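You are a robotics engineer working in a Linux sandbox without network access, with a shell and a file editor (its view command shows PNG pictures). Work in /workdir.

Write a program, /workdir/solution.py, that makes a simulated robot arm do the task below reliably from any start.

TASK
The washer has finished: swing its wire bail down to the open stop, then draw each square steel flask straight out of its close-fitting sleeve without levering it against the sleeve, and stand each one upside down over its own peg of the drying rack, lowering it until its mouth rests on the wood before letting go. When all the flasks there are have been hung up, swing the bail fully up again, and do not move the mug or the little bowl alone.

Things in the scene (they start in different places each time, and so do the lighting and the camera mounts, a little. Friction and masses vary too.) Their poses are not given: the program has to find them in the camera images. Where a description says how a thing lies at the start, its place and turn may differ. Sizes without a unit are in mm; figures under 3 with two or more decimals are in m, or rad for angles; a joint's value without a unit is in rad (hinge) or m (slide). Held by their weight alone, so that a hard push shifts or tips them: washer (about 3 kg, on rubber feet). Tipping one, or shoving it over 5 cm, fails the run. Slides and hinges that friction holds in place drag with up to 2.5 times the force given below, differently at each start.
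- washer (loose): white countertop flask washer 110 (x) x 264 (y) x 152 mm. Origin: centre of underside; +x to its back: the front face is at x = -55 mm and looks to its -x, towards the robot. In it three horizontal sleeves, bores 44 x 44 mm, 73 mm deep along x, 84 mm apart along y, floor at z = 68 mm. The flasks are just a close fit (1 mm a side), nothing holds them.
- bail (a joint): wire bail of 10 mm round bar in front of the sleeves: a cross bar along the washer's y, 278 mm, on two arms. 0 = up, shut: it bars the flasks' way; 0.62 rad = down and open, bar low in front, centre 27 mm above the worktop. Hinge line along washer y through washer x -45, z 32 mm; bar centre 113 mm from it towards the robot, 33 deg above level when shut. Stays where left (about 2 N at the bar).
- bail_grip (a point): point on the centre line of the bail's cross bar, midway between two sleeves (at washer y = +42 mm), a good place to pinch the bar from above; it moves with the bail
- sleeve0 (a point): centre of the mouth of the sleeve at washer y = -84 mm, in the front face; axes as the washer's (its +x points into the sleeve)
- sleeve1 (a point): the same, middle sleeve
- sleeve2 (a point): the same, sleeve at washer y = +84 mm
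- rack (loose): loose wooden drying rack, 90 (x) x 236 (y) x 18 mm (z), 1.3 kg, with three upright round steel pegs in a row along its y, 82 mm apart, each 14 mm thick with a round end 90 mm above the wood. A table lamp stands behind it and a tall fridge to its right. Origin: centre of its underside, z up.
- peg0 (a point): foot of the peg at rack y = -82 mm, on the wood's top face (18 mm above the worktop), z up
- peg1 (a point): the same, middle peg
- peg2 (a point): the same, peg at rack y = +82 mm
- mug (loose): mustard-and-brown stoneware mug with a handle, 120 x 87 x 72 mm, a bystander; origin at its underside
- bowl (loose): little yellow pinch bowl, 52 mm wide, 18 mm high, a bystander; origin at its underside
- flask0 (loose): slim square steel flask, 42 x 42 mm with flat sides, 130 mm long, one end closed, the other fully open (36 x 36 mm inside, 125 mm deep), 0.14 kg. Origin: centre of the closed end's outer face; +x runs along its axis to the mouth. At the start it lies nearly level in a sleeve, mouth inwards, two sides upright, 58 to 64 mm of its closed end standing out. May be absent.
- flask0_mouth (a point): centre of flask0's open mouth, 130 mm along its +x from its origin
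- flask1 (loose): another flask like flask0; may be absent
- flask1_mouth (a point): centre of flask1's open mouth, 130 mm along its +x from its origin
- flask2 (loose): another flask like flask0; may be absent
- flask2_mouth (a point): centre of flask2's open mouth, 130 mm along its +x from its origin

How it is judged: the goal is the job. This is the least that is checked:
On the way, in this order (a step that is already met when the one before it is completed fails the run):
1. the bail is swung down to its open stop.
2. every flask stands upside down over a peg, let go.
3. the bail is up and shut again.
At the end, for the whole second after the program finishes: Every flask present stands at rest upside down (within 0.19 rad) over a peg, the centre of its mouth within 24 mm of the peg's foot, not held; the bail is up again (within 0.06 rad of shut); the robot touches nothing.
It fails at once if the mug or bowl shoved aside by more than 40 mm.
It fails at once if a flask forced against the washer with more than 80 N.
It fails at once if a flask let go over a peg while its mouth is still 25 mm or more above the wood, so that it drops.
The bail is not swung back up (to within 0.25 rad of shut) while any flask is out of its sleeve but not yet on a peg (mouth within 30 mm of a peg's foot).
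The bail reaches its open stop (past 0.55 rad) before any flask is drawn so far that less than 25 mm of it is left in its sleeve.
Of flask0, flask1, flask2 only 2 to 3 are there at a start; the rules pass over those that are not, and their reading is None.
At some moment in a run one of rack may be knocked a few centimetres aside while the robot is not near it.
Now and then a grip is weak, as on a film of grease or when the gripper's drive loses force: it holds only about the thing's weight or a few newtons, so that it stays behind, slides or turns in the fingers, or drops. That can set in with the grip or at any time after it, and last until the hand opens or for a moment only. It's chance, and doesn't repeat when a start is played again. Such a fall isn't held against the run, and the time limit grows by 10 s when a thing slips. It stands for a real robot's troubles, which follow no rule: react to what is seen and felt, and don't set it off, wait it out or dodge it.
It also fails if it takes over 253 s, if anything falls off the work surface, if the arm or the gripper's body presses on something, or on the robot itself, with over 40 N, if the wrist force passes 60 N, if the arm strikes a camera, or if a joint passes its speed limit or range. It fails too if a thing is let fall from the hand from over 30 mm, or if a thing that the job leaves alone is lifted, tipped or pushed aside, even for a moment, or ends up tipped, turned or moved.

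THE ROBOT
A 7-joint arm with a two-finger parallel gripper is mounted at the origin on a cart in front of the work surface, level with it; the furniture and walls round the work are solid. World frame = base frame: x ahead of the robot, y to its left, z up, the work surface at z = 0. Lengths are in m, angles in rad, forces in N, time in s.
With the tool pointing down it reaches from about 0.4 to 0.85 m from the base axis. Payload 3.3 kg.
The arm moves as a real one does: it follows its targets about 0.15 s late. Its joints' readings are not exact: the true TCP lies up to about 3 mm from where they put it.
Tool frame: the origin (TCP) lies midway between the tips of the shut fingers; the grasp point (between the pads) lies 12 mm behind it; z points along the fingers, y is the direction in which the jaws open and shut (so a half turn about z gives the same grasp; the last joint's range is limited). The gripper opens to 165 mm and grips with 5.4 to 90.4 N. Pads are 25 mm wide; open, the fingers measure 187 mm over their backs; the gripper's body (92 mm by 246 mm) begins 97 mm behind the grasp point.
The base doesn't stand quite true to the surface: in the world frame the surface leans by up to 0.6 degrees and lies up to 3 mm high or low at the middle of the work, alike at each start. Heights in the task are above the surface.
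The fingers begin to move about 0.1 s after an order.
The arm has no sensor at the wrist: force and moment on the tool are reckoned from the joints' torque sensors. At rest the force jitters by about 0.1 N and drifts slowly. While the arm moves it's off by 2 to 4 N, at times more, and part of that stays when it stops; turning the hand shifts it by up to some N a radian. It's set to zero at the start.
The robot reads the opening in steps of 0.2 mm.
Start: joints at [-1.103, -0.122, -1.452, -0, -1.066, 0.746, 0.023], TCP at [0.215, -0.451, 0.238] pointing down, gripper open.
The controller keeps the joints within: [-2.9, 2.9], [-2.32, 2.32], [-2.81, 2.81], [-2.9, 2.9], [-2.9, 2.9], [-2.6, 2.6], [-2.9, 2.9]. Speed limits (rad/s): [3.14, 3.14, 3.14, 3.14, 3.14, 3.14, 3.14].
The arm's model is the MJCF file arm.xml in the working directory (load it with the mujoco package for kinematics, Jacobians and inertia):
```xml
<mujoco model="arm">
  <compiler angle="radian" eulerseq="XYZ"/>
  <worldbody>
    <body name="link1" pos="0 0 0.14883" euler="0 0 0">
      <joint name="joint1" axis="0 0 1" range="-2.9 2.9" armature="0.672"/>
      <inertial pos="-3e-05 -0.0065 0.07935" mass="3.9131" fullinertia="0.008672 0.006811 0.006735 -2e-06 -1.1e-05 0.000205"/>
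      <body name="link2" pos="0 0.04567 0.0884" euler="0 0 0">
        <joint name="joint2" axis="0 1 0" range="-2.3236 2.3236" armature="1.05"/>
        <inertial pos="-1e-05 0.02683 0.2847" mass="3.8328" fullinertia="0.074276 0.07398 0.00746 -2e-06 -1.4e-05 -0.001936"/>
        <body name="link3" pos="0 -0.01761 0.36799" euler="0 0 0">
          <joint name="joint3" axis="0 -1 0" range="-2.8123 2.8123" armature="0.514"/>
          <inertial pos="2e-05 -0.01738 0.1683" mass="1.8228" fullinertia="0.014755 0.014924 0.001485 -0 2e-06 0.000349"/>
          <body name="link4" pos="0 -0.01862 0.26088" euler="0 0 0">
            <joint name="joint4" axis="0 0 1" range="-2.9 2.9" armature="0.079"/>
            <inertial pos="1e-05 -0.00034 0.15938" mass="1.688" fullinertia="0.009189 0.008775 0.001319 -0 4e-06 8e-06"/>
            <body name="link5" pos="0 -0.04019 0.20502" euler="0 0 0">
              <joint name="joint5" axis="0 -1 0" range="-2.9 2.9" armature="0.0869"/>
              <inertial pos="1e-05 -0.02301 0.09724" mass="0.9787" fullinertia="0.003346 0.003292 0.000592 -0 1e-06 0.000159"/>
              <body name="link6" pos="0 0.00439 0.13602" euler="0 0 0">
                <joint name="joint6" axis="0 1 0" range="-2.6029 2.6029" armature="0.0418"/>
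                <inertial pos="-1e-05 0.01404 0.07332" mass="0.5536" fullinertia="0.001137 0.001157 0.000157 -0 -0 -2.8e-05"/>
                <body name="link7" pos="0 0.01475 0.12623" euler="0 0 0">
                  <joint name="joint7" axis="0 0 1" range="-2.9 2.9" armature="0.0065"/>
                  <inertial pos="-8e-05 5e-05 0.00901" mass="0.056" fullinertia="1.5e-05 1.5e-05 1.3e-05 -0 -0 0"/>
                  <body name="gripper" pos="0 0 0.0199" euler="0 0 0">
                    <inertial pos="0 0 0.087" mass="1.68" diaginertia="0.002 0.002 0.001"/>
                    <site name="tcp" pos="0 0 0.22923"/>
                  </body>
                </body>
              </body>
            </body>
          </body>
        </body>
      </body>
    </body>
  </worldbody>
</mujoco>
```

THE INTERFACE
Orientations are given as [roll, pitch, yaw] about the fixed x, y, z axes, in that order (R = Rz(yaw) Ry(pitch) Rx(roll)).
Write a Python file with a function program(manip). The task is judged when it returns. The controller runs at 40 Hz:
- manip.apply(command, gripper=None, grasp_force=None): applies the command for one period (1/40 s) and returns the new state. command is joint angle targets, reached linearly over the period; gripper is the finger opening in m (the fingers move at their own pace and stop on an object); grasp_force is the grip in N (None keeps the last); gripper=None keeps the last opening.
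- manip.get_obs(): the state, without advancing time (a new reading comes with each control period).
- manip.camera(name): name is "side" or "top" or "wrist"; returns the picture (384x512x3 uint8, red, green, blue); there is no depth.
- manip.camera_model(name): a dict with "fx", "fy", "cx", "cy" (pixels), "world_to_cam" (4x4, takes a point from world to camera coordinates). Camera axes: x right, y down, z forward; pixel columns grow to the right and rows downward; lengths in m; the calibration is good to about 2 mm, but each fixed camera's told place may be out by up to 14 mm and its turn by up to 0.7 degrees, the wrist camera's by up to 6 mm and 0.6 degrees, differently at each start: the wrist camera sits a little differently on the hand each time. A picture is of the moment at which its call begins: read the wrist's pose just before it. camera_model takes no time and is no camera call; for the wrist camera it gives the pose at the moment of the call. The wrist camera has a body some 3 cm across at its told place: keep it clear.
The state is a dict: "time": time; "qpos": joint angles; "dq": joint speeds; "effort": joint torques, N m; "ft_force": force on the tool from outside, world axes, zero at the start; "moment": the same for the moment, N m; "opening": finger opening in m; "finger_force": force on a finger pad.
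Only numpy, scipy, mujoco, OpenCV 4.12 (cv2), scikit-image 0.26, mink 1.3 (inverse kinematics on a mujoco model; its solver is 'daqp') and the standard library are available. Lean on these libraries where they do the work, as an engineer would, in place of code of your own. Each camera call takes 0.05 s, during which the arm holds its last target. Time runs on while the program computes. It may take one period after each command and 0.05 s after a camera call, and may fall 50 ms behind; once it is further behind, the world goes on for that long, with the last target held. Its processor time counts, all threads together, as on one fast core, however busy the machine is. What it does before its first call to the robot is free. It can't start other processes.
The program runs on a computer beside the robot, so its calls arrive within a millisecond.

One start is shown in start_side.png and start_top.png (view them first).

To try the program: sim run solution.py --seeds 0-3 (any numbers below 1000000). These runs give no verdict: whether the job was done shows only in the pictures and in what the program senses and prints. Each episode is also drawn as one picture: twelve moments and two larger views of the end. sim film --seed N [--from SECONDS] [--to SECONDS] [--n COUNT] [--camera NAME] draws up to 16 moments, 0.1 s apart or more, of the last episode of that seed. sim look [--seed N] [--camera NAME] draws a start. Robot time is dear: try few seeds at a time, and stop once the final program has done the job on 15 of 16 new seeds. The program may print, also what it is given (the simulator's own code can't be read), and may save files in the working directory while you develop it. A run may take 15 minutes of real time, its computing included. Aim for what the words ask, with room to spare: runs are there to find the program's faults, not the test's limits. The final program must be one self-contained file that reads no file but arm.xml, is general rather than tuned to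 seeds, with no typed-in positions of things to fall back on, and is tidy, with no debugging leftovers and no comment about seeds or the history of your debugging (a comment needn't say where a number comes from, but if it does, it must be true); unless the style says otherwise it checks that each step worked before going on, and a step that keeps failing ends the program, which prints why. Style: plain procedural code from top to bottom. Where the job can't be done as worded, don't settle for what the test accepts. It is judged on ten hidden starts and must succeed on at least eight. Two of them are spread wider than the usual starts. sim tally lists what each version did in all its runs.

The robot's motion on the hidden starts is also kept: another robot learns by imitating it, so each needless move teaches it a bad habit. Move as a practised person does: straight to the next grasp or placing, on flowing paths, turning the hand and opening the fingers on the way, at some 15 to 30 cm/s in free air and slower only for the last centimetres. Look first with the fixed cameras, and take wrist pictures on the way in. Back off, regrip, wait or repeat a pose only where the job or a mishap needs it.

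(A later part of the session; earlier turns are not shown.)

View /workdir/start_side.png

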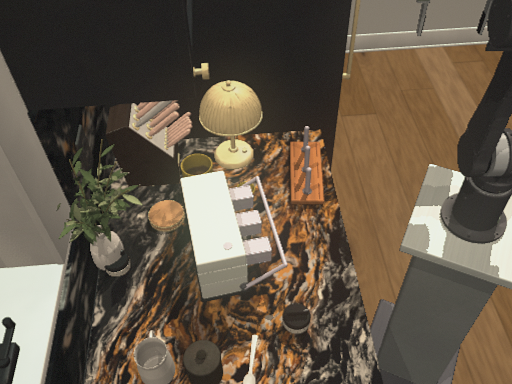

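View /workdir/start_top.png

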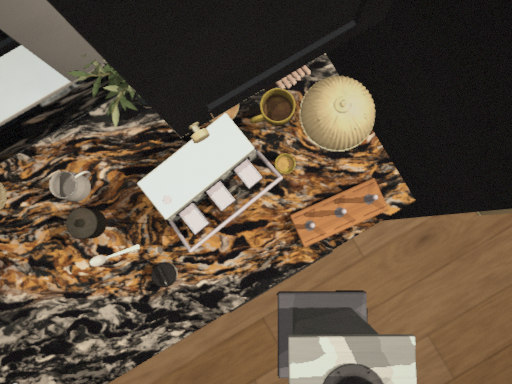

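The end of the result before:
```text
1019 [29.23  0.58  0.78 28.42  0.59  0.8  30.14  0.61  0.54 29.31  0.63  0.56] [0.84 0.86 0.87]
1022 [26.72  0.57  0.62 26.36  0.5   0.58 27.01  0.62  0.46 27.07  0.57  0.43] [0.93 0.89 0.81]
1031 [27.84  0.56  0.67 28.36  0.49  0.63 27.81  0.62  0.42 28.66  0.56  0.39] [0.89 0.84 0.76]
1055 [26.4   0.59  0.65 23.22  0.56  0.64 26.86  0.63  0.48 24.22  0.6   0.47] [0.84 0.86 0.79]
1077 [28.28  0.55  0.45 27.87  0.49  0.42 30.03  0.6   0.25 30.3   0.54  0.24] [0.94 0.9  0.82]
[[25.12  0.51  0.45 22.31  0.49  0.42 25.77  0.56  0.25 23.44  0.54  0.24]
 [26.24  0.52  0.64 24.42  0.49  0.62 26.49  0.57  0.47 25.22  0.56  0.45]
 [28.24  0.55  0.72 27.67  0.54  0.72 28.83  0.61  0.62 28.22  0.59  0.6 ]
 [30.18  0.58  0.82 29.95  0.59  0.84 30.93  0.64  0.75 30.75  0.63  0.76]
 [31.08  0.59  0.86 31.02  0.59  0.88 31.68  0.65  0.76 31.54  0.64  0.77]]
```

```bash
cd /workdir && cat > dev/t20.py <<'E'
from t19 import *
from solution import *
def cands(s, view, mask, box, pegs=(),wp=.2,wr=1):
    cell, count, found = 0.005, 200, []
    inner = np.rint((box[1, :2] - box[0, :2]) / cell / 2).astype(int) * 2 - 1
    outer = inner + 6
    grid = np.dstack(np.meshgrid(*[cell * (np.arange(count, dtype=np.float32) - count / 2)] * 2))
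    square = np.array([[0, 0], [0, count - 1], [count - 1, 0], [count - 1, count - 1]])
    layers = cv2.merge([np.float32(mask), view.channels[STEEL]])
    for yaw in np.radians(np.arange(0, 180, 5)):
        plane = frame(np.r_[camera_pose(s, view)[:2, 3], box[1, 2]], (0, 0, yaw))
        corners = project(s, view, moved(plane, np.c_[cell * (square - count / 2), np.zeros(4)]))
        warp = cv2.getPerspectiveTransform(np.float32(corners), np.float32(square))
        face, steel = cv2.split(cv2.warpPerspective(layers, warp, (count, count)))
        filled, around = (cv2.boxFilter(face, -1, tuple(size), normalize=False) for size in (inner, outer))
        score = filled / inner.prod() - wr*(around - filled) / (outer.prod() - inner.prod())
        if pegs:
            spots = cv2.blur(steel, (3, 3)) - cv2.blur(steel, (11, 11))
            spots = cv2.dilate(spots, np.ones((3, 3)))
            score += wp*np.minimum.reduce([np.roll(spots, -round(y / cell), axis=0) for y in pegs]) if wp>.25 else wp*sum(np.roll(cv2.blur(steel, (5, 5)), -round(y / cell), axis=0) for y in pegs)
        base = np.linalg.inv(plane)[:2, 3]
        distance = np.hypot(grid[..., 0] - base[0], grid[..., 1] - base[1])
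        _, fit, _, (column, row) = cv2.minMaxLoc(score, np.uint8((distance > REACH[0]) & (distance < REACH[1])))
        x, y, _ = moved(plane, np.r_[grid[row, column], 0])
        found.append((fit,x,y,yaw))
    return sorted(found)[::-1]
def rough(v,k=5):
    l=np.log(cv2.GaussianBlur(v.hsv[2],(0,0),.8)+.05);return cv2.blur(np.minimum(abs(l-cv2.medianBlur(np.float32(l),5)),.1)+np.minimum(np.hypot(cv2.Sobel(l,-1,1,0),cv2.Sobel(l,-1,0,1))/8,.1),(k,k))
V={'old':lambda v:(v.channels[WOOD]*(v.hsv[2]>.5),.2,1),'nov':lambda v:(v.channels[WOOD],.2,1),'nov.5':lambda v:(v.channels[WOOD],.5,1),'nov.5r.6':lambda v:(v.channels[WOOD],.5,.6),
 'sm':lambda v:(v.channels[WOOD]*np.clip(1.5-rough(v,3)/.05,0,1),.5,1),'sm.6':lambda v:(v.channels[WOOD]*np.clip(1.5-rough(v,3)/.05,0,1),.5,.6),'nov1':lambda v:(v.channels[WOOD],1,.6)}
res={k:[] for k in V}
for n,(W,R,sl) in P.items():
    s,v=topview(n)
    for k,f in V.items():
        m,wp,wr=f(v);c=cands(s,v,m,RACK_BOX,PEG_Y,wp,wr);e=[(np.hypot(x-R[0,3],y-R[1,3]),abs(wrapped(2*(t-heading(R))))/2) for _,x,y,t in c]
        tr=max([f[0] for f,(d,a) in zip(c,e) if d<.02 and a<.12],default=0);fa=max([f[0] for f,(d,a) in zip(c,e) if d>.04 or a>.5],default=0)
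        res[k].append((round(tr-fa,2),round(tr,2),n))
for k in V: print(k,sorted(res[k])[:6],np.median([r[0] for r in res[k]]))
E
python dev/t20.py
```

```text
old [(-0.63, 0, '1019'), (-0.58, 0, '1077'), (0.01, 0.57, '1022'), (0.01, 0.68, '1041'), (0.03, 0.69, '1059'), (0.06, 0.66, '1031')] 0.25
nov [(-0.71, 0, '1014'), (-0.68, 0, '1059'), (-0.67, 0, '1036'), (-0.66, 0, '1009'), (-0.66, 0, '1010'), (-0.65, 0, '1041')] 0.01
nov.5 [(-0.6, 0, '1022'), (-0.54, 0, '1069'), (-0.51, 0, '1019'), (-0.51, 0, '1031'), (-0.49, 0, '1055'), (-0.16, 0.35, '1041')] 0.13
nov.5r.6 [(-0.81, 0, '1022'), (-0.69, 0, '1019'), (-0.11, 0.57, '1031'), (-0.06, 0.64, '1041'), (-0.04, 0.64, '1055'), (-0.03, 0.69, '1069')] 0.195
sm [(-0.74, 0, '1022'), (0.05, 0.63, '1069'), (0.08, 0.59, '1031'), (0.08, 0.64, '1041'), (0.1, 0.58, '1055'), (0.1, 0.68, '1048')] 0.27
sm.6 [(-0.75, 0, '1022'), (-0.67, 0, '1055'), (-0.1, 0.63, '1069'), (-0.08, 0.65, '1041'), (-0.07, 0.61, '1031'), (-0.06, 0.63, '1019')] 0.09
nov1 [(-1.08, 0, '1022'), (-0.01, 0.68, '1031'), (0.01, 1.0, '1010'), (0.03, 0.72, '1019'), (0.09, 0.82, '1059'), (0.1, 0.84, '1041')] 0.425
```

```bash
cd /workdir && cat > /tmp/e.py <<'E'
import sys;sys.path.insert(0,'/workdir/dev');from ed import *
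P='/workdir/solution.py'
setfn(P,'find_top_face','''
def find_top_faces(s, view, mask, box, pegs=()):
    """The likeliest poses, within reach, of a box whose top face fills a mask of the top picture, steel at its pegs."""
    cell, count, found = 0.005, 200, []
    inner = np.rint((box[1, :2] - box[0, :2]) / cell / 2).astype(int) * 2 - 1
    outer = inner + 6
    grid = np.dstack(np.meshgrid(*[cell * (np.arange(count, dtype=np.float32) - count / 2)] * 2))
    square = np.array([[0, 0], [0, count - 1], [count - 1, 0], [count - 1, count - 1]])
    layers = cv2.merge([np.float32(mask), view.channels[STEEL]])
    for yaw in np.radians(np.arange(0, 180, 5)):
        plane = frame(np.r_[camera_pose(s, view)[:2, 3], box[1, 2]], (0, 0, yaw))
        corners = project(s, view, moved(plane, np.c_[cell * (square - count / 2), np.zeros(4)]))
        warp = cv2.getPerspectiveTransform(np.float32(corners), np.float32(square))
        face, steel = cv2.split(cv2.warpPerspective(layers, warp, (count, count)))
        filled, around = (cv2.boxFilter(face, -1, tuple(size), normalize=False) for size in (inner, outer))
        score = filled / inner.prod() - (around - filled) / (outer.prod() - inner.prod())
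        if pegs:
            spots = cv2.dilate(cv2.blur(steel, (3, 3)) - cv2.blur(steel, (11, 11)), np.ones((3, 3)))
            score += np.minimum.reduce([np.roll(spots, -round(y / cell), axis=0) for y in pegs])
        base = np.linalg.inv(plane)[:2, 3]
        distance = np.hypot(grid[..., 0] - base[0], grid[..., 1] - base[1])
        allowed = np.uint8((distance > REACH[0]) & (distance < REACH[1]))
        for _ in range(2):
            _, fit, _, (column, row) = cv2.minMaxLoc(score, allowed)
            cv2.circle(allowed, (column, row), 10, 0, -1)
            x, y, _ = moved(plane, np.r_[grid[row, column], 0])
            found.append((fit, x, y, yaw if x * np.cos(yaw) + y * np.sin(yaw) > 0 else yaw - np.pi))
    poses = []
    for fit, x, y, yaw in sorted(found, reverse=True):
        if fit > max(found)[0] - 0.3 and all(np.hypot(*(pose[:2, 3] - (x, y))) > 0.03 for pose in poses):
            poses.append(frame((x, y, 0), (0, 0, yaw)))
    return poses[:6]


def locate(s, body, guesses, views):
    """Refine each guess at a body's pose and keep the one whose outline fits the pictures best."""
    poses, covariance, trials = s.pose, s.covariance, []
    for guess in guesses:
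        s.pose, s.covariance = {**poses, body: guess}, covariance.copy()
        loosen(s, body, [0.02, 0.02, 0.0025, 0.005, 0.005, 0.04])
        trials.append((sum(refine(s, [view], body) for view in views), s.pose, s.covariance))
    fit, s.pose, s.covariance = max(trials, key=lambda trial: trial[0])
    if fit == 0:
        raise RuntimeError(f"the {body} is not to be seen")
''')
rep(P,'''    s.pose["washer"] = find_top_face(s, top, (saturation < 0.24) & (value > 0.55), WASHER_BOX)
    s.pose["rack"] = find_top_face(s, top, top.channels[WOOD] * (value > 0.5), RACK_BOX, PEG_Y)
    for name in ("washer", "rack"):
        if s.pose[name] is None:
            raise RuntimeError(f"the {name} is not in the top picture")
    for name in ("washer", "rack"):
        loosen(s, name, [0.02, 0.02, 0.0025, 0.005, 0.005, 0.04])
        if not refine(s, [top], name) + refine(s, [side], name):
            raise RuntimeError(f"the {name}'s outline doesn't fit the pictures")
''','''    smooth = np.clip(1.5 - 20 * roughness(value), 0, 1)
    washers = find_top_faces(s, top, (saturation < 0.24) & (value > 0.55), WASHER_BOX)
    racks = find_top_faces(s, top, top.channels[WOOD] * smooth, RACK_BOX, PEG_Y)
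    s.pose["rack"] = racks[0]
    locate(s, "washer", washers, (top, side))
    locate(s, "rack", racks, (top, side))
''')
rep(P,'''def find_top_faces(''','''def roughness(value):
    """How fast brightness changes round each pixel: little on the rack's wood, much on the marble."""
    level = np.log(cv2.GaussianBlur(value, (0, 0), 0.8) + 0.05)
    slope = np.hypot(cv2.Sobel(level, -1, 1, 0), cv2.Sobel(level, -1, 0, 1)) / 8
    return cv2.blur(np.minimum(slope, 0.1), (3, 3))


def find_top_faces(''')
E
python /tmp/e.py; cat > dev/t21.py <<'E'
from t19 import *
from solution import *
out=[]
for n,(W,R,sl) in P.items():
    s,top=topview(n);_,sat,val=top.hsv;t=time.process_time()
    ws=find_top_faces(s,top,(sat<.24)&(val>.55),WASHER_BOX);rs=find_top_faces(s,top,top.channels[WOOD]*np.clip(1.5-20*roughness(val),0,1),RACK_BOX,PEG_Y)
    s.pose.update(rack=rs[0],side=s.pose['top']);loosen(s,'top',[.001]*6);locate(s,'washer',ws,[top])
    p0,c0=dict(s.pose),s.covariance.copy();f=[]
    for r in rs:
        s.pose,s.covariance={**p0,'rack':r},c0.copy();loosen(s,'rack',[.02,.02,.0025,.005,.005,.04]);q=refine(s,[top],'rack');f.append((round(q),int(np.linalg.norm((s.pose['rack']-R)[:2,3])*1000)))
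    print(n,len(ws),int(np.linalg.norm((s.pose['washer']-W)[:2,3])*1000),f,'%.2f'%(time.process_time()-t)) if len(rs)>1 or f[0][1]>3 or len(ws)>1 else 0
for i,d in enumerate(ds):
    s=S.start(Fake(startpics(d)));t=time.process_time();S.survey(s);print(i,s.pose['washer'][:2,3],s.pose['rack'][:2,3],list(s.sleeves),'%.2f'%(time.process_time()-t))
E
python dev/t21.py
```

```text
1000 4 0 [(22, 0)] 0.75
1001 4 0 [(22, 0)] 0.60
1002 3 2 [(22, 0)] 0.64
1003 3 0 [(27, 0)] 0.62
1004 6 0 [(28, 0)] 0.79
1005 2 0 [(25, 0)] 0.63
1006 3 0 [(24, 0)] 0.60
1007 6 0 [(21, 0)] 0.69
1008 6 0 [(23, 0)] 0.71
1009 3 0 [(23, 0)] 0.64
1010 6 0 [(23, 0), (15, 82)] 0.72
1011 3 0 [(26, 0), (15, 82)] 0.64
1012 5 0 [(27, 0)] 0.77
1013 3 0 [(24, 0)] 0.63
1014 6 0 [(24, 0)] 0.74
1015 3 0 [(26, 0)] 0.65
1016 6 0 [(23, 0)] 0.88
1017 6 0 [(24, 0)] 0.88
1018 2 0 [(26, 0)] 0.67
1019 5 0 [(18, 3)] 0.78
1020 4 0 [(22, 0)] 0.63
1021 3 0 [(25, 0)] 0.56
1022 6 0 [(24, 82)] 0.64
1023 6 0 [(28, 0)] 0.69
1024 3 0 [(26, 0)] 0.60
1025 6 1 [(26, 0)] 0.69
1026 5 0 [(27, 0)] 0.62
1027 2 0 [(26, 0), (17, 81)] 0.47
1028 6 0 [(25, 0)] 0.61
1029 6 0 [(26, 0)] 0.66
1030 6 0 [(19, 0)] 0.65
1031 2 0 [(10, 0), (0, 578), (0, 73), (0, 542), (0, 424), (0, 526)] 0.77
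1032 6 0 [(24, 0)] 0.64
1033 6 0 [(26, 0)] 0.67
1034 2 0 [(21, 0)] 0.52
1035 5 0 [(26, 0)] 0.61
1036 2 0 [(23, 0)] 0.66
1037 3 0 [(28, 0)] 0.66
1038 4 0 [(28, 0)] 0.66
1039 5 0 [(25, 0), (0, 77)] 0.70
1040 3 0 [(22, 0)] 0.76
1041 5 0 [(20, 0)] 0.87
1042 3 0 [(27, 0)] 1.26
1043 2 0 [(29, 0)] 0.94
1044 2 0 [(26, 0)] 0.67
1045 2 0 [(25, 0)] 0.65
1046 6 0 [(24, 0), (17, 82)] 0.95
1047 6 0 [(26, 0)] 0.79
1048 6 0 [(24, 0)] 0.91
1049 2 0 [(27, 0)] 0.86
1050 2 0 [(25, 0)] 0.77
1051 5 0 [(27, 0)] 0.75
1052 2 0 [(24, 0)] 0.71
1053 6 0 [(26, 0)] 0.69
1054 3 1 [(28, 0)] 0.61
1055 3 0 [(16, 0), (0, 497)] 0.65
1056 3 0 [(20, 0)] 0.64
1057 6 0 [(25, 0)] 0.74
1058 3 0 [(26, 0)] 0.65
1059 2 0 [(24, 0), (0, 220)] 0.72
1060 5 0 [(28, 0)] 0.75
1061 5 0 [(29, 0)] 0.94
1062 6 0 [(23, 0)] 0.76
1063 6 0 [(27, 0)] 0.82
1064 3 0 [(28, 0)] 0.87
1065 2 0 [(27, 0)] 0.58
1066 5 0 [(25, 0)] 0.71
1067 6 0 [(26, 0)] 0.73
1068 2 0 [(27, 0)] 0.63
1069 6 0 [(22, 0)] 0.84
1070 6 0 [(25, 0)] 0.86
1071 4 0 [(25, 0)] 0.98
1072 2 0 [(27, 0)] 0.71
1073 2 0 [(26, 0)] 0.55
1074 4 0 [(25, 0)] 0.63
1075 2 0 [(26, 0)] 0.63
1076 3 0 [(21, 0)] 0.62
1077 6 0 [(25, 1)] 0.70
1078 2 0 [(29, 0)] 0.63
1079 2 0 [(26, 0)] 0.66
0 [0.4934 0.3499] [0.4955 0.0407] [0, 2] 1.01
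1 [0.5159 0.3883] [0.4737 0.1472] [0, 1, 2] 1.07
2 [0.5706 0.3573] [0.51   0.0171] [0, 1, 2] 1.02
3 [0.539  0.3879] [0.4851 0.0794] [0, 1] 0.95
4 [0.5265 0.4088] [0.51   0.0919] [0, 2] 1.03
5 [0.4761 0.3259] [0.506  0.0336] [0, 1, 2] 2.00
6 [0.5355 0.3044] [0.4733 0.0099] [0, 1, 2] 1.19
7 [0.5501 0.3323] [0.487 0.047] [0, 1, 2] 1.31
8 [0.5824 0.3878] [0.4775 0.0061] [0, 1] 1.13
9 [0.5187 0.3622] [0.4714 0.0367] [0, 1, 2] 0.78
10 [0.4758 0.3115] [0.5375 0.0285] [0, 1] 0.85
11 [0.5474 0.3628] [0.4877 0.0587] [0, 1, 2] 0.87
12 [0.5593 0.3896] [0.4688 0.1174] [0, 2] 0.97
13 [0.5751 0.3631] [0.4197 0.1418] [0, 1] 1.12
14 [0.46   0.3607] [0.4896 0.1144] [0, 1, 2] 0.86
15 [0.5544 0.3796] [0.4511 0.1322] [0, 2] 0.91
```

```bash
cd /workdir && cat > /tmp/e.py <<'E'
import sys;sys.path.insert(0,'/workdir/dev');from ed import *
P='/workdir/solution.py'
rep(P,"fit > max(found)[0] - 0.3 and all(np.hypot(*(pose[:2, 3] - (x, y))) > 0.03 for pose in poses)","fit > max(found)[0] - 0.2 and all(np.hypot(*(pose[:2, 3] - (x, y))) > 0.05 for pose in poses)")
rep(P,"fit, s.pose, s.covariance = max(trials, key=lambda trial: trial[0])","fit, s.pose, s.covariance = trials[np.argmax([trial[0] * 0.9 ** rank for rank, trial in enumerate(trials)])]")
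rep(P,"return poses[:6]","return poses[:5]")
E
python /tmp/e.py; cat > dev/t22.py <<'E'
from t19 import *
from solution import *
patch = np.array(list(product(np.linspace(0.008, 0.04, 7), np.linspace(-0.014, 0.014, 7), [0.021])))
val=lambda s,v:[sample(v.channels[STEEL], project(s, v, moved(in_sleeve(s, i), patch))).mean() for i in range(3)]
A=[];L=[]
for n,(W,R,sl) in P.items():
    s,top=topview(n);s.pose.update(washer=W,rack=R);A+=val(s,top)
    hue, saturation, value = cv2.split(cv2.cvtColor(cv2.blur(top.image, (3, 3)), cv2.COLOR_RGB2HSV))
    cream = np.uint8((hue > 33) & (hue < 65) & (saturation > 0.13) & (saturation < 0.55) & (value > 0.35))
    corners = np.stack(np.meshgrid(*WASHER_BOX.T), axis=-1).reshape(-1, 3)
    cv2.fillConvexPoly(cream, cv2.convexHull(np.int32(project(s, top, moved(s.pose["washer"], corners)))), 0)
    m,w=cv2.minEnclosingCircle(largest_blob(cv2.medianBlur(cream, 5), 17))
    dark=largest_blob(cv2.blur(top.hsv[2], (3, 3)) < 0.19, 25)
    e,l=rays(s,top,dark[:,0]);f=(e-l*e[2]/l[:,2:])[:,:2];L.append((n,round(w,1),*np.round(m),round(np.linalg.norm(f-[.5,-.05],axis=1).min(),3),round(np.linalg.norm(f-W[:2,3],axis=1).min(),3)))
A=np.sort(A);print(A[A<.95].round(2));L=np.array(L,float);print(np.percentile(L[:,1:],[0,2,10,50,90,98,100],axis=0));print(L[(L[:,1]>42)|(L[:,1]<35)])
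ims=[]
for i,d in enumerate(ds):
    s=S.start(Fake(startpics(d)));t=time.process_time();top,side=S.survey(s);t=time.process_time()-t;lamp=find_lamp(s,top,side);print(i,np.round(val(s,top),2),np.round(val(s,side),2),lamp,'%.2f'%t)
    if i<6:
        im=cv2.resize((side.image[:,:,::-1]*255).astype(np.uint8),None,fx=4,fy=4,interpolation=cv2.INTER_CUBIC);a=np.linspace(0,6.3,60)
        for dz,r,c in ((0,lamp[3],(0,255,0)),(-.02,lamp[3],(0,0,255)),(-lamp[2],.05,(255,0,0))):
            for p in project(s,side,lamp[:3]+np.c_[r*np.cos(a),r*np.sin(a),dz+0*a]): cv2.circle(im,tuple(np.int32((p+.5)*4)),2,c,-1)
        u,v=np.int32(project(s,side,lamp[:3])*4);ims.append(im[v-200:v+350,u-250:u+250])
sheet(ims,'dev/w.png',3)
E
python dev/t22.py
```

View /workdir/dev/w.png

```text
[0.   0.   0.   0.   0.   0.   0.   0.01 0.01 0.01 0.01 0.02 0.02 0.02 0.03 0.03 0.04 0.04 0.08 0.09 0.11 0.13 0.18 0.18 0.19 0.22 0.26 0.27 0.32 0.43 0.48
 0.5  0.84 0.85 0.85 0.9  0.9  0.91 0.92 0.92 0.93 0.93 0.93 0.93 0.93 0.94 0.94 0.95 0.95]
[[ 37.6     37.      30.       0.068    0.111 ]
 [ 38.016   45.16    31.16     0.0732   0.119 ]
 [ 38.3     50.      37.9      0.078    0.1269]
 [ 38.9    328.     117.       0.093    0.1625]
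 [ 64.52   338.     126.1      0.1172   0.223 ]
 [ 71.192  341.     130.       0.1234   0.2504]
 [ 76.5    342.     130.       0.129    0.434 ]]
[[1000.      53.3     48.      40.       0.114    0.128]
 [1002.      66.5     52.      42.       0.116    0.151]
 [1022.      76.5     37.      67.       0.09     0.25 ]
 [1023.      63.6     50.      40.       0.105    0.148]
 [1029.      58.6     50.      30.       0.086    0.18 ]
 [1030.      59.9     46.      39.       0.082    0.164]
 [1031.      64.5     56.      32.       0.123    0.172]
 [1041.      68.      54.      42.       0.106    0.196]
 [1047.      60.2     48.      37.       0.078    0.122]
 [1052.      62.7     52.      35.       0.114    0.119]
 [1053.      64.2     56.      30.       0.099    0.204]
 [1054.      59.9     46.      39.       0.089    0.138]
 [1056.      64.7     52.      38.       0.084    0.139]
 [1059.      64.7     56.      32.       0.119    0.25 ]
 [1069.      65.2     52.      40.       0.086    0.148]
 [1072.      66.2     56.      35.       0.107    0.121]
 [1073.      75.6     44.      68.       0.107    0.222]
 [1077.      58.2     48.      33.       0.108    0.241]]
0 [0.99 0.   0.99] [0.82 0.   0.82] [0.6755 0.058  0.17   0.0898] 0.68
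1 [1. 1. 1.] [1. 1. 1.] [0.6806 0.0537 0.173  0.0876] 0.66
2 [1. 1. 1.] [0.98 0.98 0.98] [0.6815 0.0473 0.176  0.088 ] 0.68
3 [1. 1. 0.] [1. 1. 0.] [0.6938 0.0558 0.161  0.0894] 0.72
4 [1. 0. 1.] [0.95 0.08 0.97] [0.678  0.0513 0.17   0.0894] 0.63
5 [1. 1. 1.] [1. 1. 1.] [0.6718 0.0514 0.17   0.0882] 0.62
6 [1. 1. 1.] [1. 1. 1.] [0.6781 0.0585 0.176  0.0902] 0.71
7 [1. 1. 1.] [1. 1. 1.] [0.6812 0.0586 0.173  0.0887] 0.76
8 [1. 1. 0.] [0.99 1.   0.12] [0.6759 0.041  0.173  0.0897] 0.72
9 [1. 1. 1.] [1. 1. 1.] [0.69   0.0596 0.176  0.0885] 0.60
10 [1.   1.   0.09] [0.86 0.86 0.03] [0.6774 0.0627 0.173  0.0876] 0.57
11 [1. 1. 1.] [0.89 0.93 0.95] [0.6821 0.0519 0.161  0.0905] 0.62
12 [1.   0.11 1.  ] [1. 0. 1.] [0.679  0.0612 0.173  0.0885] 0.56
13 [1.   1.   0.15] [1.   1.   0.05] [0.686  0.0562 0.17   0.0907] 0.67
14 [1. 1. 1.] [0.95 0.96 0.96] [0.6847 0.062  0.17   0.0885] 0.66
15 [1.  0.2 1. ] [1.   0.13 1.  ] [0.6807 0.0592 0.167  0.0906] 0.65
```

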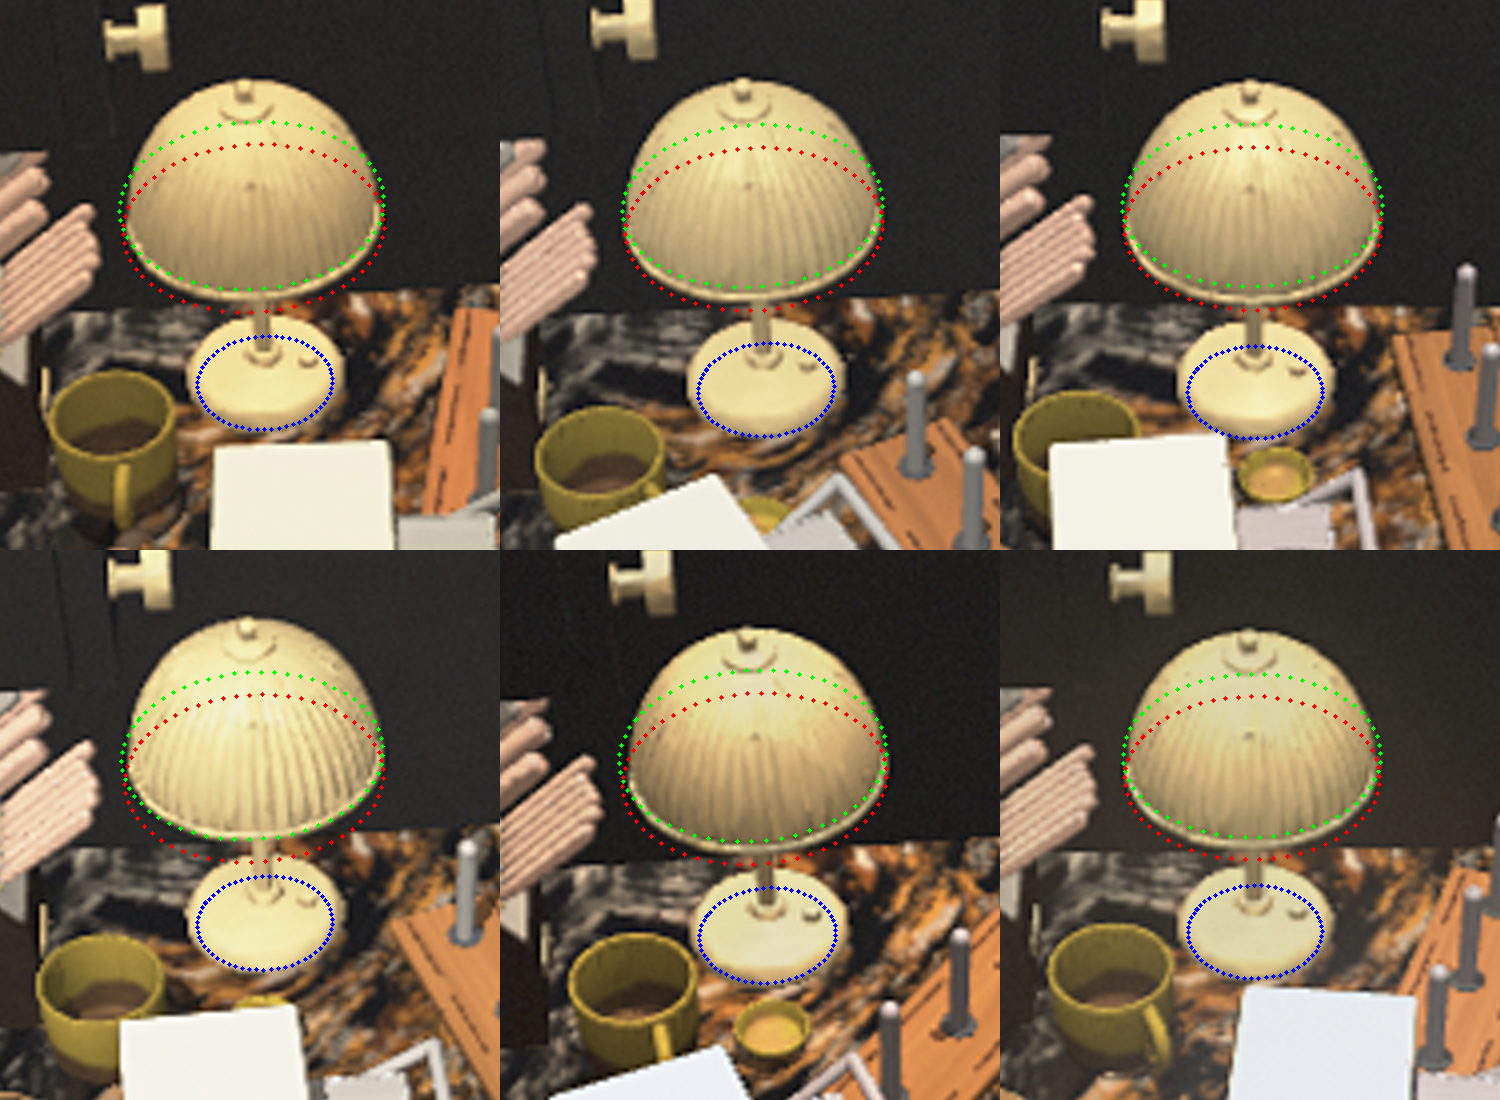

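```bash
cd /workdir && cat > /tmp/e.py <<'E'
import sys;sys.path.insert(0,'/workdir/dev');from ed import *
P='/workdir/solution.py'
rep(P,'''    shade = largest_blob(cv2.medianBlur(cream, 5), 17)
''','''    around = np.linspace(0, 2 * np.pi, 24)
    reach = project(s, top, REACH[1] * np.c_[np.cos(around), np.sin(around), np.full(24, 0.2)])
    cream *= cv2.fillConvexPoly(np.zeros_like(cream), np.int32(reach), 1)
    shade = largest_blob(cv2.medianBlur(cream, 5), 17)
''')
rep(P,'"""The cream lampshade as a ball (x, y, z, radius): its disc from above, its dome from the side."""','"""The cream lampshade as a dome (x, y, z, radius): its disc from above, its outline from the side."""')
rep(P,'''        fixed.append('<geom group="1" type="sphere" pos="{} {} {}" size="{}"/>'.format(*lamp))
''','''        x, y, z, radius = lamp
        dome = [(radius * np.cos(up) * np.cos(turn) + x, radius * np.cos(up) * np.sin(turn) + y, radius * np.sin(up) + z)
                for turn in np.arange(24) * np.pi / 12 for up in np.linspace(-0.13, 1.45, 8)]
        meshes.append(f'<mesh name="shade" vertex="{" ".join(map(str, np.ravel(dome)))}"/>')
        fixed += ['<geom group="1" type="mesh" mesh="shade"/>',
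                  f'<geom group="1" type="cylinder" pos="{x} {y} 0" size="{0.7 * radius} 0.025"/>']
''')
t=open(P).read()
a=t.index('    # Moving boxes are meshes');b=t.index('    s.scene = mujoco.MjData(')
blk=t[a:b];t=t[:a]+t[b:];k=t.index("    fixed = ['<geom group=\"3\"");t=t[:k]+blk+t[k:];open(P,'w').write(t)
rep(P,"TILTS = np.radians([45, 37, 53, 61])","TILTS = np.radians([45, 37, 53, 61, 29, 21, 69])")
setfn(P,'choose_grip','''
def choose_grip(s, sleeve, peg):
    """The tilt of the fingers that leaves most room both at the sleeve and over the peg."""
    arrange(s, FLASK_OPENING)
    best = np.inf, None
    for rank, tilt in enumerate(TILTS):
        grip = np.array([GRIP_ALONG, GRIP_UP, tilt])
        pose = draw_pose(s, sleeve, grip, FLASK_END_X)
        near, gaps = crowding(s, [drawn_back(s, pose, way) for way in (0, 0.03, 0.06, 0.08)])
        cost = near.max() + 3e3 * max(0.005 - gaps.min(), 0) + 0.7 * rank
        if cost < best[0]:
            best = min(best, (cost + hang_options(s, peg, grip, pose[3])[0][0], grip), key=lambda option: option[0])
    return best[1]
''')
E
python /tmp/e.py; cat > dev/dry4.py <<'E'
from dry2 import *
import t19
sv=S.survey;ms=S.map_surroundings;fl=S.find_lamp
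def lampxy(s,top):
    got=[];mec=cv2.minEnclosingCircle
    hue, saturation, value = cv2.split(cv2.cvtColor(cv2.blur(top.image, (3, 3)), cv2.COLOR_RGB2HSV))
    cream = np.uint8((hue > 33) & (hue < 65) & (saturation > 0.13) & (saturation < 0.55) & (value > 0.35));cream[:,:283]=0
    m,w=mec(S.largest_blob(cv2.medianBlur(cream,5),17));e,l=S.rays(s,top,m);return (e+l[0]*(.17-e[2])/l[0,2])[:2]
def go(n):
    W,R,sl=t19.P[n];W,R=W.copy(),R.copy();s,top=t19.topview(n)
    if n=='1022': R=R@S.frame((0,-.082,0))
    L=lampxy(s,top)
    def survey(s):
        S.map_surroundings=ms;p=sv(s);S.map_surroundings=lambda *a:None;d=fl(s,*p)[:2]-L
        W[:2,3]+=d;R[:2,3]+=d
        s.pose['washer'],s.pose['rack']=W,R;s.sleeves={i:S.FLASK_END_X for i in sl};return p
    S.survey=survey
    return run(ds[2],'%s %.0f %.0f'%(n,np.degrees(S.heading(W)),np.degrees(S.heading(R))))
if __name__=='__main__':
    for k in sys.argv[1:]: go(k)
E
python - <<'E'
import re
t=open('/workdir/dev/dry2.py').read()
a=t.index("            S.arrange(st,s.o);S.put");b=t.index("            c=st.scene.contact")
t=t[:a]+'''            S.arrange(st,s.o);S.put(st,'bail',None);st.scene.model.geom_conaffinity[0]=0
            m=None if st.grip is None else (S.hand_frame(st.hand)@S.held_frame(st.grip)@[.13,0,0,1])[:3]
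            free=m is not None and S.sleeve_depth(st)<-.004 and min(np.linalg.norm((m-S.peg_point(st,p))[:2]) for p in range(3))>.02 or (m is not None and st.hand[2]>.12 and m[2]>.125)
            gap=S.crowding(st,st.hand,st.grip if free else None)[1][0];st.scene.model.geom_conaffinity[0]=1
'''+t[b:]
open('/workdir/dev/dry2.py','w').write(t)
E
seq 1000 1079 | xargs -n 20 -P 4 python dev/dry4.py > /tmp/all.txt 2>&1; sed 's/np.float64//g' /tmp/all.txt | sort | cut -c1-200
```

```text
1000 21 31 Done T30.8 v 2.3 j7 -1.4 1.4 gap 0.005 (20.0, ('washer0', 'held0')) err 0.0000 elbow 0.46 u 0.52 ['p0 t45 h111', 'p1 t45 h121']
1001 33 26 Done T29.3 v 1.8 j7 -1.6 0.1 gap 0.005 (10.3, ('washer0', 'held0')) err 0.0000 elbow 0.46 u 0.52 ['p0 t45 h113', 'p1 t45 h123']
1002 34 31 Done T39.5 v 2.3 j7 -1.6 1.2 gap 0.005 (10.4, ('washer0', 'held0')) err 0.0000 elbow 0.46 u 0.50 ['p0 t45 h114', 'p1 t45 h124', 'p2 t45 h134']
1003 35 19 Done T38.7 v 2.2 j7 -1.6 0.9 gap 0.005 (10.4, ('washer0', 'held0')) err 0.0000 elbow 0.46 u 0.51 ['p0 t45 h115', 'p1 t45 h125', 'p2 t45 h135']
1004 30 39 Done T30.5 v 2.2 j7 -1.6 1.3 gap 0.005 (19.8, ('washer0', 'held0')) err 0.0000 elbow 0.46 u 0.53 ['p0 t45 h130', 'p1 t45 h130']
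1005 44 36 Done T29.5 v 1.7 j7 -2.1 0.1 gap 0.001 (10.3, ('rack3', 'hand5')) err 0.0000 elbow 0.47 u 0.48 ['p0 t37 h144', 'p1 t45 h124']
1006 13 36 Done T31.7 v 2.3 j7 -1.5 1.6 gap 0.007 (10.3, ('washer0', 'held0')) err 0.0000 elbow 0.47 u 0.51 ['p1 t45 h123', 'p2 t45 h143']
1007 38 9 Done T29.5 v 2.3 j7 -1.7 0.6 gap -0.01 (10.3, ('rack3', 'held0')) err 0.0001 elbow 0.46 u 0.50 ['p0 t45 h118', 'p1 t45 h128']
1008 36 37 Done T39.6 v 2.3 j7 -1.5 1.2 gap 0.001 (10.5, ('rack3', 'hand6')) err 0.0000 elbow 0.46 u 0.54 ['p0 t45 h126', 'p1 t45 h136', 'p2 t45 h136']
1009 26 19 Done T31.2 v 2.2 j7 -1.7 1.3 gap 0.007 (10.2, ('washer0', 'held0')) err 0.0000 elbow 0.46 u 0.55 ['p0 t45 h136', 'p1 t45 h116']
1010 31 22 Done T42.1 v 2.4 j7 -2.1 1.9 gap 0.005 (10.2, ('washer0', 'held0')) err 0.0000 elbow 0.46 u 0.51 ['p0 t45 h151', 'p1 t45 h121', 'p2 t37 h131']
1011 23 12 Done T31.8 v 2.4 j7 -1.9 1.4 gap 0.005 (10.2, ('washer0', 'held0')) err 0.0001 elbow 0.47 u 0.49 ['p0 t45 h143', 'p1 t45 h133']
1012 20 4 Done T42.4 v 2.4 j7 -1.6 2.1 gap 0.005 (31.3, ('washer0', 'held0')) err 0.0000 elbow 0.46 u 0.52 ['p0 t45 h130', 'p1 t45 h120', 'p2 t37 h120']
1013 26 44 Done T30.7 v 2.3 j7 -1.5 1.5 gap 0.006 (10.2, ('washer0', 'held0')) err 0.0000 elbow 0.46 u 0.53 ['p0 t45 h116', 'p1 t45 h126']
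1014 13 16 Done T42.5 v 2.3 j7 -1.7 2.1 gap 0.005 (10.3, ('washer0', 'held0')) err 0.0000 elbow 0.47 u 0.53 ['p0 t45 h133', 'p1 t45 h113', 'p2 t37 h123']
1015 24 9 Done T42.8 v 2.3 j7 -1.8 2.0 gap 0.005 (10.2, ('washer0', 'held0')) err 0.0000 elbow 0.47 u 0.53 ['p0 t53 h144', 'p1 t45 h144', 'p2 t37 h124']
1016 34 29 Done T40.0 v 2.2 j7 -1.7 1.0 gap 0.006 (20.0, ('washer0', 'held0')) err 0.0000 elbow 0.46 u 0.54 ['p0 t53 h144', 'p1 t45 h124', 'p2 t45 h124']
1017 38 7 Done T39.6 v 2.2 j7 -1.8 0.9 gap 0.005 (10.3, ('washer0', 'held0')) err 0.0000 elbow 0.46 u 0.54 ['p0 t45 h138', 'p1 t45 h118', 'p2 t45 h128']
1018 18 33 Done T31.8 v 2.3 j7 -1.7 1.5 gap 0.007 (10.5, ('washer0', 'held0')) err 0.0000 elbow 0.46 u 0.55 ['p0 t45 h138', 'p1 t45 h118']
1019 36 10 Done T39.7 v 2.4 j7 -1.6 1.3 gap 0.005 (10.5, ('washer0', 'held0')) err 0.0000 elbow 0.46 u 0.51 ['p0 t45 h116', 'p1 t45 h136', 'p2 t37 h136']
1020 57 19 Done T29.0 v 1.8 j7 -2.4 0.1 gap -0.006 (9.2, ('world26', 'hand0')) err 0.0000 elbow 0.46 u 0.50 ['p0 t29 h137', 'p1 t45 h117']
1021 46 19 Done T29.0 v 1.4 j7 -1.8 0.1 gap 0.005 (10.4, ('washer0', 'held0')) err 0.0000 elbow 0.46 u 0.50 ['p0 t45 h116', 'p1 t45 h126']
1022 45 22 Done T38.1 v 2.0 j7 -1.8 0.1 gap 0.006 (28.1, ('washer0', 'held0')) err 0.0000 elbow 0.46 u 0.52 ['p0 t45 h115', 'p1 t45 h125', 'p2 t45 h135']
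1023 43 33 Done T39.1 v 1.7 j7 -1.9 0.1 gap 0.006 (10.3, ('washer0', 'held0')) err 0.0000 elbow 0.46 u 0.50 ['p0 t45 h143', 'p1 t45 h123', 'p2 t45 h123']
1024 28 40 Done T30.7 v 2.2 j7 -1.5 1.4 gap 0.006 (10.3, ('washer0', 'held0')) err 0.0000 elbow 0.46 u 0.54 ['p0 t45 h128', 'p1 t45 h118']
1025 41 30 Done T39.3 v 2.1 j7 -2.1 0.3 gap 0.006 (10.3, ('washer0', 'held0')) err 0.0000 elbow 0.46 u 0.52 ['p0 t45 h151', 'p1 t45 h121', 'p2 t45 h121']
1026 29 30 Done T31.4 v 2.2 j7 -1.8 1.7 gap 0.005 (20.4, ('washer0', 'held0')) err 0.0001 elbow 0.45 u 0.47 ['p0 t45 h139', 'p1 t45 h119']
1027 35 9 Done T42.7 v 2.4 j7 -2.0 2.6 gap 0.005 (10.2, ('washer0', 'held0')) err 0.0029 elbow 0.43 u 0.47 ['p0 t45 h145', 'p1 t45 h145', 'p2 t37 h-155']
1028 32 1 Done T40.0 v 2.3 j7 -1.4 1.5 gap 0.005 (10.3, ('washer0', 'held0')) err 0.0000 elbow 0.46 u 0.58 ['p0 t69 h132', 'p1 t69 h142', 'p2 t37 h-88']
1029 34 17 Done T29.9 v 2.2 j7 -1.6 0.9 gap 0.006 (19.5, ('washer0', 'held0')) err 0.0000 elbow 0.46 u 0.54 ['p1 t45 h124', 'p2 t45 h124']
1030 28 24 Done T40.3 v 2.2 j7 -1.5 1.3 gap 0.005 (19.7, ('washer0', 'held0')) err 0.0000 elbow 0.46 u 0.50 ['p0 t45 h118', 'p1 t45 h128', 'p2 t45 h138']
1031 34 -15 Done T30.8 v 2.3 j7 -1.6 1.4 gap 0.005 (20.1, ('washer0', 'held0')) err 0.0001 elbow 0.46 u 0.56 ['p0 t45 h124', 'p2 t37 h124']
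1032 26 10 Done T41.6 v 2.3 j7 -1.9 1.8 gap 0.005 (10.3, ('washer0', 'held0')) err 0.0001 elbow 0.46 u 0.54 ['p0 t45 h146', 'p1 t45 h116', 'p2 t37 h126']
1033 51 37 Done T29.5 v 1.5 j7 -1.9 0.1 gap 0.006 (10.4, ('washer0', 'held0')) err 0.0000 elbow 0.46 u 0.52 ['p0 t45 h121', 'p1 t45 h131']
1034 39 6 Done T38.4 v 2.4 j7 -1.8 0.1 gap -0.01 (10.4, ('rack3', 'held0')) err 0.0005 elbow 0.46 u 0.53 ['p0 t45 h119', 'p1 t45 h129', 'p2 t37 h129']
1035 11 8 Done T33.2 v 2.3 j7 -2.1 2.1 gap 0.005 (10.2, ('washer0', 'held0')) err 0.0000 elbow 0.47 u 0.54 ['p0 t45 h151', 'p2 t37 h121']
1036 26 32 Done T30.6 v 2.2 j7 -1.5 1.5 gap 0.005 (10.3, ('washer0', 'held0')) err 0.0000 elbow 0.46 u 0.53 ['p0 t45 h116', 'p1 t45 h126']
1037 36 23 Done T42.0 v 2.4 j7 -2.0 2.2 gap 0.005 (29.9, ('washer0', 'held0')) err 0.0012 elbow 0.43 u 0.48 ['p0 t45 h146', 'p1 t45 h126', 'p2 t37 h-144']
1038 14 37 Done T42.1 v 2.4 j7 -1.9 1.8 gap 0.005 (10.2, ('washer0', 'held0')) err 0.0000 elbow 0.47 u 0.51 ['p0 t45 h144', 'p1 t45 h114', 'p2 t45 h124']
1039 35 4 Done T30.7 v 2.2 j7 -1.7 1.0 gap 0.005 (20.0, ('washer0', 'held0')) err 0.0000 elbow 0.46 u 0.53 ['p0 t45 h135', 'p1 t45 h125']
1040 27 31 Done T41.2 v 2.2 j7 -1.7 1.5 gap 0.005 (30.4, ('washer0', 'held0')) err 0.0000 elbow 0.46 u 0.54 ['p0 t45 h137', 'p1 t45 h117', 'p2 t45 h127']
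1041 18 50 Done T42.2 v 2.3 j7 -1.7 1.8 gap 0.006 (10.3, ('washer0', 'held0')) err 0.0000 elbow 0.46 u 0.52 ['p0 t45 h138', 'p1 t45 h118', 'p2 t45 h128']
1042 33 20 Done T40.4 v 2.2 j7 -1.8 1.2 gap 0.005 (20.1, ('washer0', 'held0')) err 0.0000 elbow 0.46 u 0.54 ['p0 t45 h143', 'p1 t45 h123', 'p2 t45 h133']
1043 30 11 Done T42.4 v 2.4 j7 -2.0 2.0 gap 0.006 (10.2, ('washer0', 'held0')) err 0.0001 elbow 0.46 u 0.51 ['p0 t45 h150', 'p1 t45 h120', 'p2 t37 h130']
1044 40 26 Done T30.2 v 2.2 j7 -1.7 0.8 gap 0.004 (10.4, ('washer0', 'held0')) err 0.0000 elbow 0.46 u 0.55 ['p0 t45 h140', 'p1 t45 h130']
1045 25 23 Done T41.3 v 2.2 j7 -1.7 1.5 gap 0.005 (10.5, ('washer0', 'held0')) err 0.0000 elbow 0.46 u 0.55 ['p0 t45 h135', 'p1 t45 h115', 'p2 t45 h125']
1046 8 26 Done T42.3 v 2.3 j7 -1.4 1.9 gap 0.006 (20.8, ('washer0', 'held0')) err 0.0000 elbow 0.47 u 0.49 ['p0 t45 h118', 'p1 t45 h118', 'p2 t45 h138']
1047 28 50 Done T30.2 v 2.2 j7 -1.5 1.3 gap 0.005 (10.3, ('washer0', 'held0')) err 0.0000 elbow 0.46 u 0.56 ['p0 t45 h118', 'p1 t45 h128']
1048 28 21 Done T39.6 v 2.2 j7 -1.5 1.2 gap 0.006 (10.4, ('washer0', 'held0')) err 0.0000 elbow 0.46 u 0.53 ['p0 t45 h118', 'p1 t45 h118', 'p2 t45 h128']
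1049 32 22 Done T40.6 v 2.2 j7 -2.1 1.2 gap 0.005 (10.3, ('washer0', 'held0')) err 0.0000 elbow 0.46 u 0.54 ['p0 t45 h152', 'p1 t45 h122', 'p2 t45 h132']
1050 33 36 Done T30.7 v 2.2 j7 -1.6 1.2 gap 0.005 (10.2, ('washer0', 'held0')) err 0.0000 elbow 0.46 u 0.51 ['p0 t45 h123', 'p1 t45 h123']
1051 16 15 Done T43.3 v 2.4 j7 -2.0 2.1 gap 0.005 (10.2, ('washer0', 'held0')) err 0.0000 elbow 0.46 u 0.52 ['p0 t45 h146', 'p1 t45 h126', 'p2 t37 h126']
1052 31 55 Done T30.1 v 2.2 j7 -1.6 1.2 gap 0.005 (10.3, ('washer0', 'held0')) err 0.0000 elbow 0.46 u 0.56 ['p0 t45 h121', 'p1 t45 h131']
1053 33 25 Done T40.0 v 2.3 j7 -1.9 1.2 gap 0.006 (10.3, ('washer0', 'held0')) err 0.0000 elbow 0.46 u 0.52 ['p0 t45 h143', 'p1 t45 h113', 'p2 t45 h123']
1054 38 32 Done T39.8 v 2.2 j7 -1.6 0.9 gap 0.006 (10.4, ('washer0', 'held0')) err 0.0000 elbow 0.46 u 0.49 ['p0 t45 h128', 'p1 t45 h118', 'p2 t45 h128']
1055 27 4 Done T40.3 v 2.2 j7 -1.5 1.4 gap 0.005 (29.6, ('washer0', 'held0')) err 0.0000 elbow 0.46 u 0.55 ['p0 t45 h117', 'p1 t45 h117', 'p2 t45 h127']
1056 40 38 Done T29.4 v 2.0 j7 -1.8 0.1 gap 0.005 (19.2, ('washer0', 'held0')) err 0.0000 elbow 0.46 u 0.52 ['p0 t45 h120', 'p1 t45 h130']
1057 30 28 Done T40.3 v 2.2 j7 -1.5 1.3 gap 0.006 (19.9, ('washer0', 'held0')) err 0.0000 elbow 0.46 u 0.50 ['p0 t45 h120', 'p1 t45 h120', 'p2 t45 h130']
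1058 52 21 Done T38.3 v 1.7 j7 -2.2 0.1 gap -0.003 (10.2, ('rack3', 'hand6')) err 0.0000 elbow 0.46 u 0.53 ['p0 t69 h132', 'p1 t45 h122', 'p2 t45 h142']
1059 54 41 Done T29.3 v 1.7 j7 -2.2 0.1 gap 0.005 (19.4, ('washer0', 'held0')) err 0.0000 elbow 0.46 u 0.48 ['p0 t45 h144', 'p1 t45 h114']
1060 11 9 Done T32.6 v 2.2 j7 -1.8 1.8 gap 0.007 (10.2, ('washer0', 'held0')) err 0.0000 elbow 0.47 u 0.55 ['p0 t45 h141', 'p1 t45 h121']
1061 21 7 Done T41.9 v 2.3 j7 -1.8 1.9 gap 0.005 (10.3, ('washer0', 'held0')) err 0.0000 elbow 0.46 u 0.55 ['p0 t45 h141', 'p1 t45 h121', 'p2 t37 h121']
1062 33 23 Done T39.1 v 2.3 j7 -1.6 1.0 gap 0.002 (10.5, ('rack3', 'hand6')) err 0.0000 elbow 0.46 u 0.52 ['p0 t45 h123', 'p1 t45 h123', 'p2 t45 h133']
1063 53 20 Done T37.8 v 1.6 j7 -2.0 0.1 gap 0.006 (10.5, ('washer0', 'held0')) err 0.0000 elbow 0.46 u 0.49 ['p0 t45 h123', 'p1 t45 h133', 'p2 t45 h143']
1064 15 41 Done T42.9 v 2.2 j7 -1.9 1.8 gap 0.005 (21.3, ('washer0', 'held0')) err 0.0000 elbow 0.46 u 0.52 ['p0 t45 h145', 'p1 t45 h125', 'p2 t45 h135']
1065 28 8 Done T40.2 v 2.2 j7 -1.5 1.3 gap 0.0 (34.7, ('flask20', 'hand6')) err 0.0000 elbow 0.46 u 0.58 ['p0 t45 h128', 'p1 t45 h128', 'p2 t45 h128']
1066 23 36 Done T31.7 v 2.2 j7 -1.6 1.6 gap 0.006 (20.8, ('washer0', 'held0')) err 0.0000 elbow 0.46 u 0.54 ['p0 t45 h133', 'p1 t45 h123']
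1067 55 30 Done T37.4 v 1.8 j7 -2.3 0.1 gap 0.005 (10.2, ('washer0', 'held0')) err 0.0000 elbow 0.46 u 0.46 ['p0 t45 h125', 'p1 t45 h115', 'p2 t45 h125']
1068 46 2 Done T29.9 v 2.0 j7 -1.8 0.1 gap 0.005 (10.3, ('washer0', 'held0')) err 0.0000 elbow 0.46 u 0.53 ['p0 t45 h126', 'p1 t45 h126']
1069 23 28 Done T41.3 v 2.2 j7 -1.8 1.5 gap 0.005 (30.5, ('washer0', 'held0')) err 0.0000 elbow 0.46 u 0.54 ['p0 t45 h143', 'p1 t45 h123', 'p2 t45 h133']
1070 11 47 Done T43.0 v 2.2 j7 -2.3 1.8 gap 0.005 (10.4, ('washer0', 'held0')) err 0.0000 elbow 0.46 u 0.54 ['p0 t45 h161', 'p1 t45 h121', 'p2 t45 h131']
1071 44 19 Done T39.8 v 2.1 j7 -1.9 0.4 gap 0.006 (10.4, ('washer0', 'held0')) err 0.0000 elbow 0.46 u 0.54 ['p0 t45 h144', 'p1 t45 h144', 'p2 t45 h124']
1072 33 23 Done T39.2 v 2.3 j7 -1.6 1.0 gap 0.005 (28.7, ('washer0', 'held0')) err 0.0000 elbow 0.46 u 0.50 ['p0 t45 h113', 'p1 t45 h123', 'p2 t45 h133']
1073 36 27 Done T40.6 v 2.3 j7 -1.9 1.3 gap 0.005 (10.2, ('washer0', 'held0')) err 0.0001 elbow 0.46 u 0.49 ['p0 t45 h146', 'p1 t45 h116', 'p2 t45 h136']
1074 49 25 Done T29.5 v 1.5 j7 -1.9 0.1 gap 0.005 (10.4, ('washer0', 'held0')) err 0.0000 elbow 0.46 u 0.54 ['p0 t45 h119', 'p1 t45 h129']
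1075 44 -44 Done T30.6 v 2.4 j7 -1.7 0.9 gap 0.005 (10.4, ('washer0', 'held0')) err 0.0002 elbow 0.46 u 0.60 ['p0 t45 h124', 'p2 t37 h134']
1076 45 8 Done T29.6 v 1.3 j7 -1.8 0.1 gap 0.005 (10.2, ('washer0', 'held0')) err 0.0000 elbow 0.46 u 0.50 ['p0 t45 h135', 'p1 t45 h115']
1077 32 -115 Done T39.6 v 2.3 j7 -1.6 1.2 gap 0.006 (10.3, ('washer0', 'held0')) err 0.0000 elbow 0.46 u 0.55 ['p2 t53 h142', 'p1 t45 h132', 'p0 t45 h142']
1078 41 61 Done T38.0 v 1.8 j7 -1.8 0.1 gap 0.006 (27.8, ('washer0', 'held0')) err 0.0000 elbow 0.46 u 0.54 ['p0 t37 h121', 'p1 t45 h131', 'p2 t45 h141']
1079 34 25 Done T40.0 v 2.2 j7 -1.6 1.1 gap 0.006 (10.4, ('washer0', 'held0')) err 0.0000 elbow 0.46 u 0.52 ['p0 t45 h134', 'p1 t45 h124', 'p2 t45 h124']
```

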